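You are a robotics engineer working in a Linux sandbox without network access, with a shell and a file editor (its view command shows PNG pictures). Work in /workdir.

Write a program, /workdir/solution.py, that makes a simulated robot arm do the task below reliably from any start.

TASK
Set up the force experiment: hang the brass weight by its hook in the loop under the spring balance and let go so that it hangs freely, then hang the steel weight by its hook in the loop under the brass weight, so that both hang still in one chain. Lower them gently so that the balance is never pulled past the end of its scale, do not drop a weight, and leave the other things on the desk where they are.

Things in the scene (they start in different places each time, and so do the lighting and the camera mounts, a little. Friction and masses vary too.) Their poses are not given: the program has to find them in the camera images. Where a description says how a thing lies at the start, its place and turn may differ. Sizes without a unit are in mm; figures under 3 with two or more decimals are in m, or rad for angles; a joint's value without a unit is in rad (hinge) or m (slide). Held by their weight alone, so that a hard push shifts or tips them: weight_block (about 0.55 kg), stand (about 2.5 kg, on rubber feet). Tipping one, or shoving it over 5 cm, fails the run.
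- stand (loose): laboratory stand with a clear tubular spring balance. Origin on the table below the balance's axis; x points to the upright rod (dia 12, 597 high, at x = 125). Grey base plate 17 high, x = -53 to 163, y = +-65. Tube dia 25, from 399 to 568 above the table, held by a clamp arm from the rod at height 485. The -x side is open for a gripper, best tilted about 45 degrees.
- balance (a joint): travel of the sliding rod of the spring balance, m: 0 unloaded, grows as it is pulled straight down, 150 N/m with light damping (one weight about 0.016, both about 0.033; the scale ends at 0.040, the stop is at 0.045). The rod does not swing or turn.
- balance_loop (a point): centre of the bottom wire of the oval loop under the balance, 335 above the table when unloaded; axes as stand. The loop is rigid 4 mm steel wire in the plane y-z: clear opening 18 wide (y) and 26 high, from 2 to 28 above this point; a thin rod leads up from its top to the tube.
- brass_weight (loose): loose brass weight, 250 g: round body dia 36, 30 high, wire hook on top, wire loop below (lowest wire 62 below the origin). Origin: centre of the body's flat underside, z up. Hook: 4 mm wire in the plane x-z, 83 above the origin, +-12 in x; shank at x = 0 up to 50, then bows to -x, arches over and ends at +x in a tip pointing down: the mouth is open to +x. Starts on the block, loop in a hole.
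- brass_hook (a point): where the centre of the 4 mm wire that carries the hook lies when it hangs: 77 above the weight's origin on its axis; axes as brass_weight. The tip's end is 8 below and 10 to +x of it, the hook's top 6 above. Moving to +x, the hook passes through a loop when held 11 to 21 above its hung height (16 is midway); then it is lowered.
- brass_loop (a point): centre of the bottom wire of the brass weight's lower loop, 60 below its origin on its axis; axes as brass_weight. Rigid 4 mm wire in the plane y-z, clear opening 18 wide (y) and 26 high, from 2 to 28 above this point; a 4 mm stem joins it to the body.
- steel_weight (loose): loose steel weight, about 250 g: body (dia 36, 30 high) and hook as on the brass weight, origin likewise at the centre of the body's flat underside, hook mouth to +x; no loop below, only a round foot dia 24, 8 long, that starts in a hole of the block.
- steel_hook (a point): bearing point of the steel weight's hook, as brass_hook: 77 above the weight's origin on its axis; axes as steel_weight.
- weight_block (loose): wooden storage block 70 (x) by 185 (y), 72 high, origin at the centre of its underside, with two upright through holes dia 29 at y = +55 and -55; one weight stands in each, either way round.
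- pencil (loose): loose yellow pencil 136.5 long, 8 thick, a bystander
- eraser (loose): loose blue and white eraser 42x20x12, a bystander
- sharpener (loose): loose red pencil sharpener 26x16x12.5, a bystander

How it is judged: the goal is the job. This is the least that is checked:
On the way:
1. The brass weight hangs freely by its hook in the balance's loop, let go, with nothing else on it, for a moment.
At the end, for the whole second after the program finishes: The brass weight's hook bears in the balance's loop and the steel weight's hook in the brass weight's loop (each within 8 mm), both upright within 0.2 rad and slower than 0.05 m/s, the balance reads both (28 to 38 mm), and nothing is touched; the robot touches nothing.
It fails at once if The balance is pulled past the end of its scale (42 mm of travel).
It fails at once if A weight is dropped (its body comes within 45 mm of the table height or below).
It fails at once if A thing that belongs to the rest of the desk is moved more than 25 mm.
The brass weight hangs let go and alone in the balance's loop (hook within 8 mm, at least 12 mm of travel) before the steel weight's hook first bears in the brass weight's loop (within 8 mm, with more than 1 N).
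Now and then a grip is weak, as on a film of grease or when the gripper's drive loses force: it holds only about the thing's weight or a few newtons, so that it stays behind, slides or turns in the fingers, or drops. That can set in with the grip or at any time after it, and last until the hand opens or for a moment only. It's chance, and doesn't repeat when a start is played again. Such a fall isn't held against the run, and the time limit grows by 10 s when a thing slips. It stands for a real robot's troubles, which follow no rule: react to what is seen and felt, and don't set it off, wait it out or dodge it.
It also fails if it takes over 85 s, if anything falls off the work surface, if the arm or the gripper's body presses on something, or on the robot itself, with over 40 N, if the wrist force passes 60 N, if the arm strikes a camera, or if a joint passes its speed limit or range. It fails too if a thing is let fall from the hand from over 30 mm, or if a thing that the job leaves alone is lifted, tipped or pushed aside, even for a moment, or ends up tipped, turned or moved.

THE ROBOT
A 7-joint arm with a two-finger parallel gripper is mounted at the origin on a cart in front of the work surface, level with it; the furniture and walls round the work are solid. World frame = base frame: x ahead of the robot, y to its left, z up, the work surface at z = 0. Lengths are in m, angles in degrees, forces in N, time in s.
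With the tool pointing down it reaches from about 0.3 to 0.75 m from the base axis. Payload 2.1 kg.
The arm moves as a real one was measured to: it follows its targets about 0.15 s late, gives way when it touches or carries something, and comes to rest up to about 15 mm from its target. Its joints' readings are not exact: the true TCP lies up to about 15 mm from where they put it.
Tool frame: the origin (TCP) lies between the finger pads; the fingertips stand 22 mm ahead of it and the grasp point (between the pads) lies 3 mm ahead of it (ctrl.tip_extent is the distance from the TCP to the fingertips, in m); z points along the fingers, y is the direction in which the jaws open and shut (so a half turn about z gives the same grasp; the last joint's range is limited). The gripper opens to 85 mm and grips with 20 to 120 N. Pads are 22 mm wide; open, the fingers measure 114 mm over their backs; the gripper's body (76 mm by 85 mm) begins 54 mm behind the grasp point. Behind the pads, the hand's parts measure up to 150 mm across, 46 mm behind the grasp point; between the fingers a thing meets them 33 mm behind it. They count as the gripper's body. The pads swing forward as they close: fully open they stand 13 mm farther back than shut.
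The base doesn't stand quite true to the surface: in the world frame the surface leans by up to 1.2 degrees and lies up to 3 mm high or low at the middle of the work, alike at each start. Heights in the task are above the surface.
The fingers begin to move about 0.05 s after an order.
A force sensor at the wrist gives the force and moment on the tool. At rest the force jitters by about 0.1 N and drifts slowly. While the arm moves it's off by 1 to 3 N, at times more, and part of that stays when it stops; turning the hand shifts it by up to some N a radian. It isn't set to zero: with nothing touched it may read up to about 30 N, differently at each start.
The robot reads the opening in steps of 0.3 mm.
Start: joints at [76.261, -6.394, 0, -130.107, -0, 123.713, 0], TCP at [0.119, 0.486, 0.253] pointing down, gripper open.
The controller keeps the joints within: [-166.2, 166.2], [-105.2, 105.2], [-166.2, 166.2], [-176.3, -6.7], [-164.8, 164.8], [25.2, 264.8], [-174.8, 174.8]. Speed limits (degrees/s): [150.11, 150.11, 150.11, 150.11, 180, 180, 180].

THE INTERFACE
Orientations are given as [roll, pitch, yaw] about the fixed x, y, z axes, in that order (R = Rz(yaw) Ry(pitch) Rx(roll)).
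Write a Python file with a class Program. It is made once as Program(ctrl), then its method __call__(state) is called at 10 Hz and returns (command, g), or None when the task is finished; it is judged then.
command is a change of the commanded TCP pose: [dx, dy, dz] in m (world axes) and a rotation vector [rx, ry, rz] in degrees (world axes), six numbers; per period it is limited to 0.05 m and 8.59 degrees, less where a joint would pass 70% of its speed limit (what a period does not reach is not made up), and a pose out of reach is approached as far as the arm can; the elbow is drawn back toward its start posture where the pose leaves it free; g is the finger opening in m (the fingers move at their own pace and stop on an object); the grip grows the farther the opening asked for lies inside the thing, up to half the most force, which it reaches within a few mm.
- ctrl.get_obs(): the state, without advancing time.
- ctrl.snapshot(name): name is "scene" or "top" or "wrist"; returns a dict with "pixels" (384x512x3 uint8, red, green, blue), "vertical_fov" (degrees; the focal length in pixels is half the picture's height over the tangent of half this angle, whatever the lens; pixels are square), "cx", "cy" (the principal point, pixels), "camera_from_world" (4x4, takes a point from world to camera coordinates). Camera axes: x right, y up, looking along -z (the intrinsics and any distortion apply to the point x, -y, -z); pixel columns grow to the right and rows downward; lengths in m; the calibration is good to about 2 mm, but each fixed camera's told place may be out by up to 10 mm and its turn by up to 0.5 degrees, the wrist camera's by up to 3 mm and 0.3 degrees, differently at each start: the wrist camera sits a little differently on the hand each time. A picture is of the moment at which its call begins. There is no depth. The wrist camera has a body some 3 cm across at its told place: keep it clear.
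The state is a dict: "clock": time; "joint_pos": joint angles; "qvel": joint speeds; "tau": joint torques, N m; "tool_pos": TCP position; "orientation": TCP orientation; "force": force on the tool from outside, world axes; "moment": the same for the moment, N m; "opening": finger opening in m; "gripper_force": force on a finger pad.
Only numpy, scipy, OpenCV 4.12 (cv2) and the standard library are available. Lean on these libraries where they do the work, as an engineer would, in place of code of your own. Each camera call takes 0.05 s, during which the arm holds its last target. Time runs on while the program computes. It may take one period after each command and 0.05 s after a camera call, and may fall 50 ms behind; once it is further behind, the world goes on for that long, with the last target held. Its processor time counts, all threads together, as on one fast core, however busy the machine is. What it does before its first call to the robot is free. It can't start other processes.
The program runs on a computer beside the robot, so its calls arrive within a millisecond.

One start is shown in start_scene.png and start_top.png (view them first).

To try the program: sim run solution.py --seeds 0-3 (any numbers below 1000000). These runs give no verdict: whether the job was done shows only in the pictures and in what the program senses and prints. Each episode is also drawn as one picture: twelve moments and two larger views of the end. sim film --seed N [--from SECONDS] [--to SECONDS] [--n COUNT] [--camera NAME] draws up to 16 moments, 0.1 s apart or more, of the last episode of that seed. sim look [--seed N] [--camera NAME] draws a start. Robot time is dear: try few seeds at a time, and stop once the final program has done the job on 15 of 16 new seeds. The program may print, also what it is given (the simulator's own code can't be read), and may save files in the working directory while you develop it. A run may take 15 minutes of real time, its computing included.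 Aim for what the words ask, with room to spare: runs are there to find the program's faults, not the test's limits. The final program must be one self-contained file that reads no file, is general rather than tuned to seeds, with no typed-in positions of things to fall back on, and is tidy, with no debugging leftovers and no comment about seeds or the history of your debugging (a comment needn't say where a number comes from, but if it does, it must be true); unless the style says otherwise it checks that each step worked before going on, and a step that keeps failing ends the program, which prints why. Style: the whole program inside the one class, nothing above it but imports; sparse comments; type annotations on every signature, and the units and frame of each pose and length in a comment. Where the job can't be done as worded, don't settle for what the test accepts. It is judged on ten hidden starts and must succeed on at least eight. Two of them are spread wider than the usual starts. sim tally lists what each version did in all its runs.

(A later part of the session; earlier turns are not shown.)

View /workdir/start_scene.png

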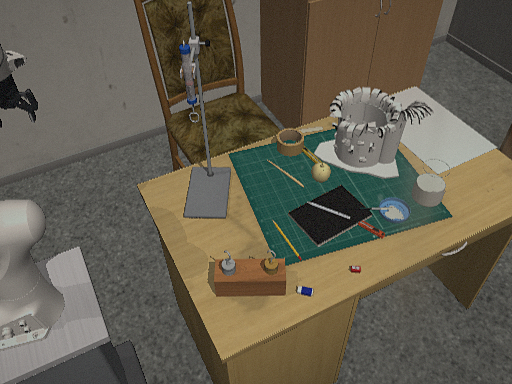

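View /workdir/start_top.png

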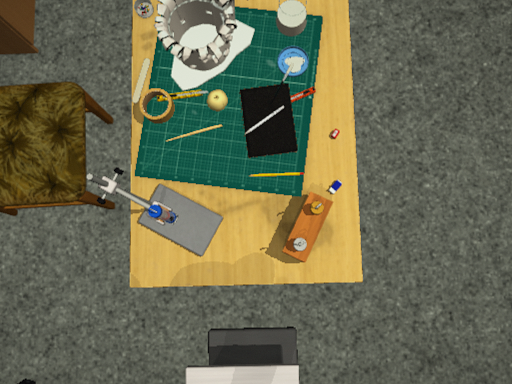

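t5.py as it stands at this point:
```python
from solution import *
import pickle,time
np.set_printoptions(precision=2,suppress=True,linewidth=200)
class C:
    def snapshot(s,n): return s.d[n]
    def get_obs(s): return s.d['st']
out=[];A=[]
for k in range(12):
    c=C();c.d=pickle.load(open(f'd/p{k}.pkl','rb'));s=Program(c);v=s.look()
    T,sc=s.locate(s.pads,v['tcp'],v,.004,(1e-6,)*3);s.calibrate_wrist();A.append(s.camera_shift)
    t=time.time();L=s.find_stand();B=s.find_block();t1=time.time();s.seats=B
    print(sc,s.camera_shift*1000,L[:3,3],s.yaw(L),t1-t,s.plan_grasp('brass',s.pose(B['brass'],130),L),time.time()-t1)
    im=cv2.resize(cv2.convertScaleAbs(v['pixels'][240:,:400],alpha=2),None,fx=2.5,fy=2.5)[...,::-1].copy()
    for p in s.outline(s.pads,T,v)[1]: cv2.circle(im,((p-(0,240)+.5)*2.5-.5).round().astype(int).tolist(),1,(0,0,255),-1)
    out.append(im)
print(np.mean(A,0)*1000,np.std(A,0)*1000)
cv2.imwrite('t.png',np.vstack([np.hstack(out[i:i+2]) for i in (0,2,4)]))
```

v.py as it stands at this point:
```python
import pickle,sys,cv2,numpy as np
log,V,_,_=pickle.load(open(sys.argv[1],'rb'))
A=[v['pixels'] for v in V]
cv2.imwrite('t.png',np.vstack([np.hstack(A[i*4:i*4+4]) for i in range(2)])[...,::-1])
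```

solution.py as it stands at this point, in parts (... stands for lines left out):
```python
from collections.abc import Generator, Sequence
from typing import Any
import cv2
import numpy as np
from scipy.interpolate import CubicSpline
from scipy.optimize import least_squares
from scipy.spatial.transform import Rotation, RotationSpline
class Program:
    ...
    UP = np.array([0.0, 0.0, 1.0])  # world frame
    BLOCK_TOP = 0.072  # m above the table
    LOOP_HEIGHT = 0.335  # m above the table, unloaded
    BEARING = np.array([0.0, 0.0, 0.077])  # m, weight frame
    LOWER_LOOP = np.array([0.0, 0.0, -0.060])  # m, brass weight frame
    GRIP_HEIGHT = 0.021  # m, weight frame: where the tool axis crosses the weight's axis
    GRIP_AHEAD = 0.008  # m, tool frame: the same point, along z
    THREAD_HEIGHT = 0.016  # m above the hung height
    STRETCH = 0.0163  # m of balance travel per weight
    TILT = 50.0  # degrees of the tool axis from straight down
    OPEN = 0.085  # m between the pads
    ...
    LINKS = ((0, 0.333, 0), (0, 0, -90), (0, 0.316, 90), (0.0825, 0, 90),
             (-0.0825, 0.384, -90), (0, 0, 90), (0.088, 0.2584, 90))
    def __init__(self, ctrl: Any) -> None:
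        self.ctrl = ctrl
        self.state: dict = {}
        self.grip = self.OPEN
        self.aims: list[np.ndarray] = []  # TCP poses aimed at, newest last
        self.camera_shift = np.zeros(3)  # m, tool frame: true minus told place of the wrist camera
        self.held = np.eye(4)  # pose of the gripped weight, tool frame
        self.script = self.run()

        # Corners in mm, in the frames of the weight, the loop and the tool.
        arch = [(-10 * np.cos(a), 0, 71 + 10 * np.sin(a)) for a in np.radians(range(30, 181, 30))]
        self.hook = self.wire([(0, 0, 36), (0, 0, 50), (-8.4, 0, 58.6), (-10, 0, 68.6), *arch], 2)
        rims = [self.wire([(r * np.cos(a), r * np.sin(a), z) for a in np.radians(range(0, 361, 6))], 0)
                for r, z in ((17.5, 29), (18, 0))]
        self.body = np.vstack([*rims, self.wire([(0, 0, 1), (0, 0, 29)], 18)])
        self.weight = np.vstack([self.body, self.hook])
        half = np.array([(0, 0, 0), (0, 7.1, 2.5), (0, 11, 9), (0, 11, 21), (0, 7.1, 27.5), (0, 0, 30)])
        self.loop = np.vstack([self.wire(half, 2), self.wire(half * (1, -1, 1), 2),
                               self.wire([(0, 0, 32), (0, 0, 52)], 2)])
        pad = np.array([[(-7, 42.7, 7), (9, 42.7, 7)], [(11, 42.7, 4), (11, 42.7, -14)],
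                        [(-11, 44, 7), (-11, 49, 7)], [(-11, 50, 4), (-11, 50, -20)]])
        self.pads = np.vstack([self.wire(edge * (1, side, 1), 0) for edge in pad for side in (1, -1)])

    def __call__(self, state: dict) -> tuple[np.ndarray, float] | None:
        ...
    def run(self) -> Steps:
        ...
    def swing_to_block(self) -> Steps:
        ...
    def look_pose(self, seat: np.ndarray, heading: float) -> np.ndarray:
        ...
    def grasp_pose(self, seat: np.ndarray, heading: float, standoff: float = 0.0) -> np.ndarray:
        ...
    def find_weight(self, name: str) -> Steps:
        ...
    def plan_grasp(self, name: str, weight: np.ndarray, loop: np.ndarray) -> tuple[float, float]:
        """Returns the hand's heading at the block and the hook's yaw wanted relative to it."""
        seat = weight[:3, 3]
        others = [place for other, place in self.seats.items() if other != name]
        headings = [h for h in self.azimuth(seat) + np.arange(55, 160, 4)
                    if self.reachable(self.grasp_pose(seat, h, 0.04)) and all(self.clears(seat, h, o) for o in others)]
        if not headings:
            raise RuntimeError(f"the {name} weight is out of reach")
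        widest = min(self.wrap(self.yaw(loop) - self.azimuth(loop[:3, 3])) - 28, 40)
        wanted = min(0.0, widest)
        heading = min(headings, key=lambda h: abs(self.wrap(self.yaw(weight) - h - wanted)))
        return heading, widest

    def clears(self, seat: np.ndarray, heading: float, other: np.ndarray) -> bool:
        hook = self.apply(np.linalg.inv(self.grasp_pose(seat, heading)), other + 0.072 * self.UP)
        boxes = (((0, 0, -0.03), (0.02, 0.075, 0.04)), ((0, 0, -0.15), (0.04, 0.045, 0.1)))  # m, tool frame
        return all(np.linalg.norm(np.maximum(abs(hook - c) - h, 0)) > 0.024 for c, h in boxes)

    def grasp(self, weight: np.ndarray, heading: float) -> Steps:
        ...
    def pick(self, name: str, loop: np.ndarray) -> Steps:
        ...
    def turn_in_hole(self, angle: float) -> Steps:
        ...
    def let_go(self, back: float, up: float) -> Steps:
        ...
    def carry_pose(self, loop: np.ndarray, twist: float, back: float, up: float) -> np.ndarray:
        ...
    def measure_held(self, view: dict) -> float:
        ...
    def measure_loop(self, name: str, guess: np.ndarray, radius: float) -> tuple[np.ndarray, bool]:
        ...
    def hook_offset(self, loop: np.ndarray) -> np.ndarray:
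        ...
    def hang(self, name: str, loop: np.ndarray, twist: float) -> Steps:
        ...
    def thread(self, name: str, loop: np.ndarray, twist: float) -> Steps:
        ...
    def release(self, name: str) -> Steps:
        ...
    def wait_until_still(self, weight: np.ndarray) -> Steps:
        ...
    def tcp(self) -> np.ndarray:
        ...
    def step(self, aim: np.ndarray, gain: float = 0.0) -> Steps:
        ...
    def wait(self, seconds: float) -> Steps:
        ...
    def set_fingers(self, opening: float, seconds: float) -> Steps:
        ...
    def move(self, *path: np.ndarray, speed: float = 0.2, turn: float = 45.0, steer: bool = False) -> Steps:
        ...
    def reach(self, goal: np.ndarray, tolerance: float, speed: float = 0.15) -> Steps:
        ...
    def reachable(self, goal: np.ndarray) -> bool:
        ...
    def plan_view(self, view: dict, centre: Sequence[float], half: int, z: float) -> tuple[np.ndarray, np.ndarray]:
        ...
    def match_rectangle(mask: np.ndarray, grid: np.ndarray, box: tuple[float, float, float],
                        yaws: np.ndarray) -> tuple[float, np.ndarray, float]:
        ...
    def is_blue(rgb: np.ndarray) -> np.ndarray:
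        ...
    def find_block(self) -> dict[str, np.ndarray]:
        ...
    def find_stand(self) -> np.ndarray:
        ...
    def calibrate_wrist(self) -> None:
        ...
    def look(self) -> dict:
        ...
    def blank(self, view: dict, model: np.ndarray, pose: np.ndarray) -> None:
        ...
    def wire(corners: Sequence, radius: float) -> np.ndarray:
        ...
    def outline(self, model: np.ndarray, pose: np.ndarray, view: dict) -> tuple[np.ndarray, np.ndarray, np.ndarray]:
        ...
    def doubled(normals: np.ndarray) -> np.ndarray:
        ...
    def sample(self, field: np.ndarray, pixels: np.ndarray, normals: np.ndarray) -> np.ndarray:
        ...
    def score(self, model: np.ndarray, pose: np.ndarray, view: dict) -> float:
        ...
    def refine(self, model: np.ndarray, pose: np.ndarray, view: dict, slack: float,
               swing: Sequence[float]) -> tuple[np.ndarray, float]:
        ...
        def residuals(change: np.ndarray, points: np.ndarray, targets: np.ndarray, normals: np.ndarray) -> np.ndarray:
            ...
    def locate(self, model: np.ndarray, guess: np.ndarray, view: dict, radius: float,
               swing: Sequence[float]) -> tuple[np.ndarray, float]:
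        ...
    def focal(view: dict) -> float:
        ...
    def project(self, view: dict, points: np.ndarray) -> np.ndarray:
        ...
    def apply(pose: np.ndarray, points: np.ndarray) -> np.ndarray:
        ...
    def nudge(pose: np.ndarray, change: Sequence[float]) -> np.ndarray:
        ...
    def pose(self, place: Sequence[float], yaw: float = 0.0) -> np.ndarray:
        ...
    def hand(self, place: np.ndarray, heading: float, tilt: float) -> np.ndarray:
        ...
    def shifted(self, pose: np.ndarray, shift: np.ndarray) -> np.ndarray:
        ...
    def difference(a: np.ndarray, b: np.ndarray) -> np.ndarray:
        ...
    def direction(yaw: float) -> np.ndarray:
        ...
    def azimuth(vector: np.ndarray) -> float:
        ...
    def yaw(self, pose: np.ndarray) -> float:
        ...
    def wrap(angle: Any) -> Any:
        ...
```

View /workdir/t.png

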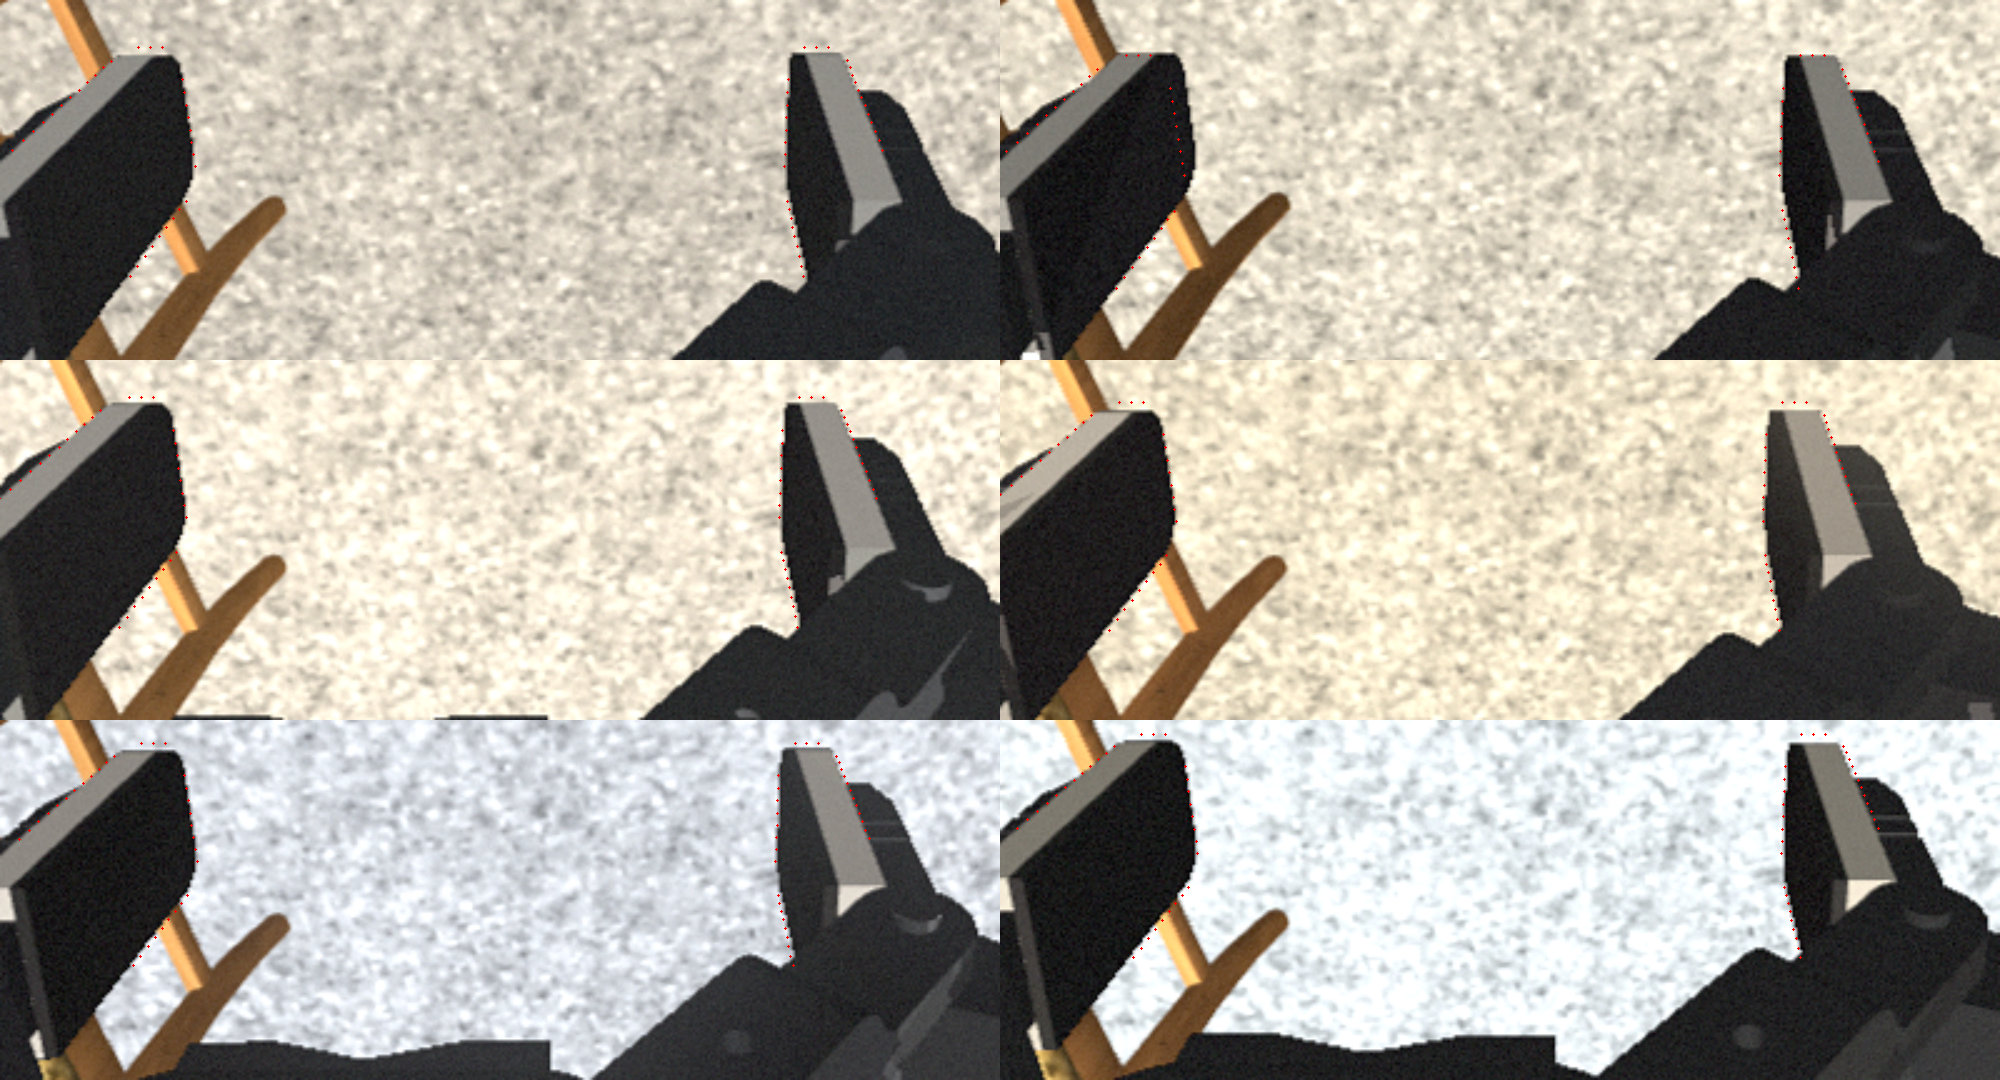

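```bash
cd /workdir; python3 - <<'E'
s=open('solution.py').read()
s=s.replace("""[[(-7, 42.7, 7), (9, 42.7, 7)], [(11, 42.7, 4), (11, 42.7, -14)],
                        [(-11, 44, 7), (-11, 49, 7)], [(-11, 50, 4), (-11, 50, -20)]]""","""[[(-6, 42.7, 7.5), (8, 42.7, 7.5)], [(11, 42.7, 4), (11, 42.7, -14)],
                        [(-10, 43.5, 6.5), (-10, 49, 6.5)], [(-11, 49.7, 3), (-11, 49.7, -20)]]""")
s=s.replace("(((0, 0, -0.03), (0.02, 0.075, 0.04)), ((0, 0, -0.15), (0.04, 0.045, 0.1)))","(((0, 0, -0.065), (0.02, 0.075, 0.035)), ((0, 0, -0.15), (0.04, 0.045, 0.1)))").replace("> 0.024 for","> 0.017 for")
s=s.replace("- 28, 40)","- 25, 40)").replace("np.arange(55, 160, 4)","np.arange(45, 160, 3)")
open('solution.py','w').write(s)
E
OMP_NUM_THREADS=1 python3 t5.py | cut -c1-45
cat > dev.py <<'E'
import sys; sys.path.insert(0,'/workdir')
import pickle, os, time, traceback, numpy as np, solution
np.set_printoptions(precision=1,suppress=True,linewidth=200)
B=solution.Program
class Program(B):
    def __init__(s,c):
        super().__init__(c);s.L=[];s.V=[];s.txt=[];s.depth=0
    def P(s,*a): s.txt.append(f"{s.state['clock']:5.1f} "+' '.join(f'{x:.2f}' if isinstance(x,float) else str(x) for x in a))
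    def __call__(s,st):
        try: r=super().__call__(st)
        except Exception: s.P(traceback.format_exc());print(traceback.format_exc());r=None
        s.L.append((st,s.aims[-1],s.grip,r))
        if not hasattr(s,'id'):
            s.id=f"{time.time_ns()%10**13//10**6}";print('log',s.id)
        if r is None: s.P('END');pickle.dump((s.L,s.V),open(f'/workdir/d/r{s.id}.pkl','wb'))
        if s.txt: open(f'/workdir/d/r{s.id}.txt','a').write('\n'.join(s.txt)+'\n');s.txt=[]
        return r
    def look(s):
        v=super().look();v['k']=len(s.V);s.V.append({k:x for k,x in v.items() if k not in('edges','field')}|dict(fits=[],t=s.state['clock'],held=s.held));return v
    def note(s,m,T,v,sc,g):
        n=[k for k in('pads','body','weight','loop','hook') if getattr(s,k) is m];n=n[0] if n else '?'
        if 'k' not in v: return
        s.V[v['k']]['fits'].append((s.outline(m,T,v)[1],n,sc,T))
        s.P(f"  v{v['k']}",n,sc,T[:3,3]*1000,'d',(T[:3,3]-g[:3,3])*1000,'tilt',np.degrees(T[:2,2]),'yaw',s.yaw(T))
    def locate(s,m,g,v,*a):
        s.depth+=1;T,sc=super().locate(m,g,v,*a);s.depth-=1;s.note(m,T,v,sc,g);return T,sc
    def refine(s,m,g,v,*a):
        T,sc=super().refine(m,g,v,*a)
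        if not s.depth: s.note(m,T,v,sc,g)
        return T,sc
    def reach(s,goal,*a,**k):
        t=s.state['clock'];r=yield from super().reach(goal,*a,**k);e=s.difference(s.tcp(),goal)
        s.P('  reach',s.state['clock']-t,e[:3]*1000,e[3:],'F',s.state['force'],'q',s.state['joint_pos'].round().astype(int),'g',round(s.state['opening']*1000,1),round(s.state['gripper_force'],1));return r
    def plan_grasp(s,*a):
        r=super().plan_grasp(*a);s.P('plan',r);return r
    def hook_offset(s,l):
        r=super().hook_offset(l);s.P('  hook offset',r*1000);return r
def wrap(n):
    def f(s,*a,**k):
        s.P('>',n,*[x for x in a if isinstance(x,(str,float))]);r=yield from getattr(B,n)(s,*a,**k)
        s.P('<',n,*[x for x in (r if isinstance(r,tuple) else (r,)) if not isinstance(x,np.ndarray)]);return r
    setattr(Program,n,f)
for n in 'find_weight grasp pick turn_in_hole hang thread release wait_until_still put_back recover'.split():
    if hasattr(B,n): wrap(n)
E
cat > v.py <<'E'
import pickle,sys,cv2,numpy as np
L,V=pickle.load(open(f'd/r{sys.argv[1]}.pkl','rb'))
K=[int(a) for a in sys.argv[2:]] or range(1,min(len(V),31))
A=[]
for k in K:
    v=V[k];im=v['pixels'][...,::-1].copy()
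    for uv,n,sc,T in v['fits']:
        for p in uv[::2]: cv2.circle(im,p.round().astype(int).tolist(),0,(0,0,255) if n!='loop' else (0,255,0),-1)
    cv2.putText(im,f"v{k} {v['t']:.1f} "+' '.join(f'{n}{sc:.2f}' for _,n,sc,_ in v['fits']),(2,14),0,.5,(255,255,255))
    A.append(im[:,:400] if len(K)>12 else im)
w=5 if len(K)>12 else min(4,len(K))
while len(A)%w:A.append(A[0]*0)
cv2.imwrite('t.png',np.vstack([np.hstack(A[i:i+w]) for i in range(0,len(A),w)]))
E
time sim run dev.py --seeds 3; f=$(ls -t d/r*.txt|head -1); cat $f; b=${f#d/r}; python3 v.py ${b%.txt}
```

View /workdir/t.png

```text
0.8415341632751157 [-2.04  0.4   0.11] [0.51 
0.8455432795070447 [-2.54 -0.25 -1.35] [0.56 
0.8197288712903265 [-0.2  -0.49  0.28] [0.5  
0.8034563199409311 [-1.64 -2.65 -0.53] [0.58 
0.7976312842462774 [ 0.08 -0.57 -3.51] [ 0.51
0.8225062514230157 [ 1.77  0.05 -2.56] [0.51 
0.8414081231377023 [-0.51  0.31  1.18] [0.49 
0.842584050485039 [-0.59 -1.47 -0.45] [0.51 0
0.8623018723096724 [-1.01 -1.72 -0.61] [0.54 
0.8039543514865918 [-2.24 -2.47 -2.36] [0.5  
0.8329835712048348 [-2.83  0.19 -2.12] [0.49 
0.8299676239798061 [-0.46  0.56 -0.3 ] [0.55 
[-1.02 -0.68 -1.02] [1.26 1.08 1.31]
seed 3: ran (64.91 s, 0.21 s of it while the program computed)
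  peaks (forces smoothed over 0.04 s; joint_speed as a share of its limit): {'wrist_N': 9.91, 'joint_speed': 0.88}
  printed:
    log 3806484
seed 3 drawn, picture: /workdir/pics/film_15_3.png
1 run
  0.0   v0 pads 0.82 [119.2 485.6 251.2] d [0.5 0.1 0.3] tilt [-0.1 -0.3] yaw 76.26
  4.1 > pick brass
  4.1 > find_weight brass
  4.6   reach 0.50 [ 3.5 -1.6  0.9] [-0.1 -0.9 -0.2] F [ 1.5 -0.3 -0.4] q [-29  34 -15 -99  61 105  46] g 85.10 0.00
  4.6   v1 body 0.70 [ 597.9 -222.3   68.2] d [-5.8  1.2 -3.8] tilt [-0.   0.1] yaw 0.00
  4.6   v1 weight 0.70 [ 598.  -223.2   68.7] d [ 0.1 -0.9  0.5] tilt [-0.3  1.3] yaw 105.15
  4.6 < find_weight
  4.6 plan (np.float64(93.53326818790143), 13.051504356115174)
  4.6 > grasp 93.53
  6.6   reach 2.04 [-0.2 -2.3  0.9] [0.5 0.3 1.4] F [ 2.  -0.5  0.5] q [-41  58   8 -58  30  80  46] g 85.10 0.00
  6.6   v2 weight 0.74 [ 598.7 -226.    66. ] d [ 0.8 -2.8 -2.6] tilt [-0.2  2. ] yaw 104.84
  7.7   reach 1.05 [ 0.5 -0.5 -1.4] [ 0.7 -0.1  0.9] F [ 1.8 -0.8 -0.2] q [-43  57  12 -64  28  87  45] g 85.10 0.00
  7.7   v3 weight 0.77 [ 599.5 -225.3   67.6] d [0.8 0.7 1.6] tilt [-0.2  1.9] yaw 105.28
  8.8   reach 1.15 [-0.9 -0.1  0.1] [-0.  -0.5  0.3] F [ 1.7 -0.4 -0.2] q [-44  56  14 -68  27  90  45] g 85.10 0.00
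  9.9   v4 weight 0.74 [ 598.5 -225.3   68. ] d [-1.2  0.1 -0.9] tilt [-0.2  1.8] yaw 105.42
  9.9 < grasp True
 10.8   v5 weight 0.74 [ 602.3 -227.5   81.1] d [-0.1  0.3 -0. ] tilt [-0.4  2.1] yaw 104.98
 12.3 < pick 0.00
 12.3 > hang brass 0.00
 15.8   reach 0.70 [ 3.7 -0.6 -0.5] [ 1.1  0.4 -1. ] F [ 2.  -0.4 -2.8] q [ -30  -40   16 -160   76  136   85] g 34.20 59.70
 15.8   v6 weight 0.75 [455.6 -20.4 307.7] d [-0.1 -0.3  0.1] tilt [ 0.4 -0.9] yaw 40.36
 15.8   v6 loop 0.64 [503.4  32.7 331.6] d [-1.6  6.6 -3.4] tilt [-0.2  1. ] yaw 40.92
 15.8 > thread brass 0.00
 18.6   reach 2.85 [ 1.  -0.3 -1.4] [-0.5  0.   0.4] F [ 1.9 -0.  -2.8] q [  -6  -30    4 -159   82  154   78] g 34.20 59.80
 18.6   v7 weight 0.76 [480.1  11.2 269.2] d [-0.   0.   0.1] tilt [-0.   0.4] yaw 41.28
 18.6   v7 loop 0.57 [504.2  31.9 335. ] d [ 0.8 -0.7  3.4] tilt [-1.   0.8] yaw 40.23
 21.3   reach 2.65 [ 2.2 -0.3 -0.4] [-0.1  0.1 -0.1] F [ 1.6 -0.3 -2.6] q [   3  -29   -2 -157   81  160   80] g 34.20 59.80
 21.3   v8 weight 0.71 [489.6  17.4 273.4] d [ 0.   0.  -0.1] tilt [-0.  0.] yaw 40.94
 21.3   v8 loop 0.63 [504.7  31.7 335.7] d [ 0.5 -0.3  0.7] tilt [-1.4  0.6] yaw 40.40
 22.1   reach 0.75 [-0.7  0.4  0.8] [-0.6 -0.4  0.6] F [ 1.8 -0.2 -2.8] q [   4  -29   -3 -157   81  161   80] g 34.20 59.80
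 25.1   reach 3.00 [-0.6 -0.2 -0.1] [-0.1 -0.1  0. ] F [ 1.8  0.1 -2.6] q [   8  -26   -4 -155   83  163   80] g 34.20 59.80
 25.1   v9 weight 0.72 [504.2  31.4 274.4] d [ 0.  -0.  -0.1] tilt [-0.   0.1] yaw 39.28
 25.1   v9 loop 0.67 [505.4  31.5 336.1] d [ 0.6 -0.2  0.4] tilt [-1.2  0.9] yaw 40.99
 29.1   reach 4.05 [ 0.8 -0.3  0.1] [-0.3 -0.2  0.1] F [ 1.4  1.1 -0.5] q [   6  -21   -3 -154   93  161   68] g 34.20 59.90
 29.1   v10 weight 0.73 [506.3  31.  243. ] d [-0.  -0.1  0.1] tilt [-0.2  0.4] yaw 41.56
 29.1   v10 loop 0.65 [505.4  31.6 321. ] d [0.1 0.1 1.2] tilt [-0.9  0.7] yaw 40.73
 29.1   hook offset [ 0.4 -0.4 -1. ]
 29.1 < thread True
 29.1 > release brass
 31.8   v11 weight 0.67 [507.7  32.6 240.4] d [ 1.4  1.6 -2.7] tilt [-2.  0.] yaw 42.21
 31.8 < release
 31.8 < hang
 31.8 > pick steel
 31.8 > find_weight steel
 34.1   reach 2.35 [ 2.1 -1.3 -1.8] [ 0.5  1.  -1.7] F [ 2.1 -0.5 -0.3] q [ -26   20  -16 -121   58  109   41] g 85.10 0.00
 34.1   v12 body 0.76 [ 511.3 -155.    67.3] d [-5.1  1.5 -4.7] tilt [-0.1  0.1] yaw 0.00
 34.1   v12 weight 0.75 [ 511.4 -155.8   68. ] d [ 0.1 -0.8  0.7] tilt [-0.5  0.9] yaw 120.91
 34.1 < find_weight
 34.1 plan (np.float64(121.05921352573614), 13.551873920283185)
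 34.1 > grasp 121.06
 36.4   reach 2.31 [ 1.  -1.6 -0.9] [-0.2  0.3  0.9] F [ 2.  -0.4 -0.3] q [-34  48   6 -73  18  76  27] g 85.10 0.00
 36.4   v13 weight 0.75 [ 513.  -161.3   67.4] d [ 1.6 -5.5 -0.6] tilt [-0.3  1.6] yaw 120.61
 38.0   reach 1.55 [-0.9 -0.2  1.2] [-0.2 -0.4  0.3] F [ 2.1 -0.5 -0.3] q [-36  46   9 -81  18  83  27] g 85.10 0.00
 38.0   v14 weight 0.76 [ 513.6 -160.5   68. ] d [0.6 0.8 0.6] tilt [-0.3  1.6] yaw 120.52
 40.6   reach 2.65 [ 1.9 -0.3 -1.3] [-0.2 -0.3 -0.2] F [ 1.6 -0.8 -0.1] q [-36  47  10 -81  17  84  27] g 85.10 0.00
 41.7   v15 weight 0.74 [ 514.2 -160.1   68.2] d [ 0.7  0.9 -0. ] tilt [-0.3  1.6] yaw 120.28
 41.7 < grasp True
 42.6   v16 weight 0.74 [ 516.5 -160.6   77.8] d [-0.1  0.1 -0. ] tilt [-0.3  1.4] yaw 120.40
 43.1 < pick 0.00
 43.1 > hang steel 0.00
 46.8   reach 0.70 [ 2.6 -0.4 -2.7] [ 0.6  0.9 -0.9] F [ 1.9 -0.1 -2.3] q [ -26  -11   10 -157   90  137   46] g 34.20 59.90
 46.8   v17 weight 0.72 [460.1 -14.8 150.5] d [-0.  -0.2 -0.2] tilt [ 0.9 -0.4] yaw 41.24
 46.8   v17 loop 0.86 [504.9  32.2 179. ] d [-4.9 -0.4 -1.4] tilt [-0.4  1.4] yaw 42.82
 46.8 > thread steel 0.00
 49.4   reach 2.55 [-0.8 -0.2  0.9] [-0.3 -0.4 -0. ] F [ 1.6 -0.2 -2.5] q [ -16   -3    5 -154   99  140   37] g 34.20 59.90
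 49.4   v18 weight 0.71 [480.7  10.1 119. ] d [0.  0.1 0. ] tilt [-0.5  0.2] yaw 42.74
 49.4   v18 loop 0.82 [505.5  31.8 180.3] d [ 0.6 -0.4  1.3] tilt [-0.7  1.2] yaw 42.79
 52.0   reach 2.65 [ 0.7 -0.1 -1.6] [ 0.1  0.3 -0. ] F [ 1.7 -0.2 -2.4] q [ -12   -2    2 -152   99  141   39] g 34.20 59.90
 52.0   v19 weight 0.69 [489.9  16.8 117.8] d [-0. -0.  0.] tilt [ 0.3 -0.1] yaw 42.91
 52.0   v19 loop 0.88 [505.9  31.8 180.2] d [ 0.4  0.  -0.1] tilt [-0.7  1.1] yaw 42.82
 52.8   reach 0.75 [-0.4  0.9  0.6] [ 0.1  0.1 -0.1] F [ 1.9 -0.4 -2.3] q [ -11   -2    2 -152   99  141   39] g 34.20 59.90
 56.0   reach 3.20 [ 1.7 -0.4  0.2] [-0.1 -0.1 -0.1] F [ 1.9 -0.3 -2.7] q [  -8    0    2 -149  101  143   39] g 34.20 59.90
 56.0   v20 weight 0.55 [507.7  31.6 118.8] d [ 0.1  0.2 -0.6] tilt [-0.2  0.1] yaw 43.53
 56.0   v20 loop 0.80 [506.6  31.6 180.6] d [ 0.7 -0.2  0.4] tilt [-1.1  0.6] yaw 43.23
 60.0   reach 4.05 [ 0.6 -0.  -0.9] [-0.   0.  -0.1] F [ 1.6 -0.3  0.1] q [  -8    6    1 -148  106  142   33] g 34.20 60.00
 60.0   v21 weight 0.64 [507.1  31.4  86.9] d [-0.1 -0.2  0.5] tilt [0.1 0. ] yaw 42.31
 60.0   v21 loop 0.87 [507.1  31.1 164.7] d [ 0.6 -0.5  0.4] tilt [-1.1  1.1] yaw 42.83
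 60.0   hook offset [ 0.3  0.2 -0.8]
 60.0 < thread True
 60.0 > release steel
 62.7   v22 weight 0.68 [506.5  32.5  85.1] d [-0.6  1.1 -1.7] tilt [-1.   0.4] yaw 42.90
 62.7 < release
 62.7 < hang
 62.7 > wait_until_still
 62.8   v23 weight 0.67 [507.3  32.7  85.5] d [0.8 0.2 0.4] tilt [-1.3  0.2] yaw 42.74
 63.0   v24 weight 0.68 [508.7  33.   85.2] d [ 1.4  0.2 -0.4] tilt [-1.6  0.2] yaw 42.78
 63.1   v25 weight 0.68 [508.6  32.5  85.3] d [-0.1 -0.5  0.1] tilt [-1.6  0.3] yaw 42.59
 63.3   v26 weight 0.69 [507.6  32.3  85.4] d [-1.  -0.3  0.1] tilt [-1.5  0.2] yaw 42.81
 63.4   v27 weight 0.68 [506.8  32.3  85.2] d [-0.7  0.  -0.2] tilt [-1.1  0.4] yaw 42.84
 63.6   v28 weight 0.68 [507.1  32.5  85.5] d [0.2 0.2 0.2] tilt [-1.3  0.1] yaw 42.73
 63.6 < wait_until_still None
 63.6 END

real	1m4.430s
user	0m0.025s
sys	0m0.004s
```

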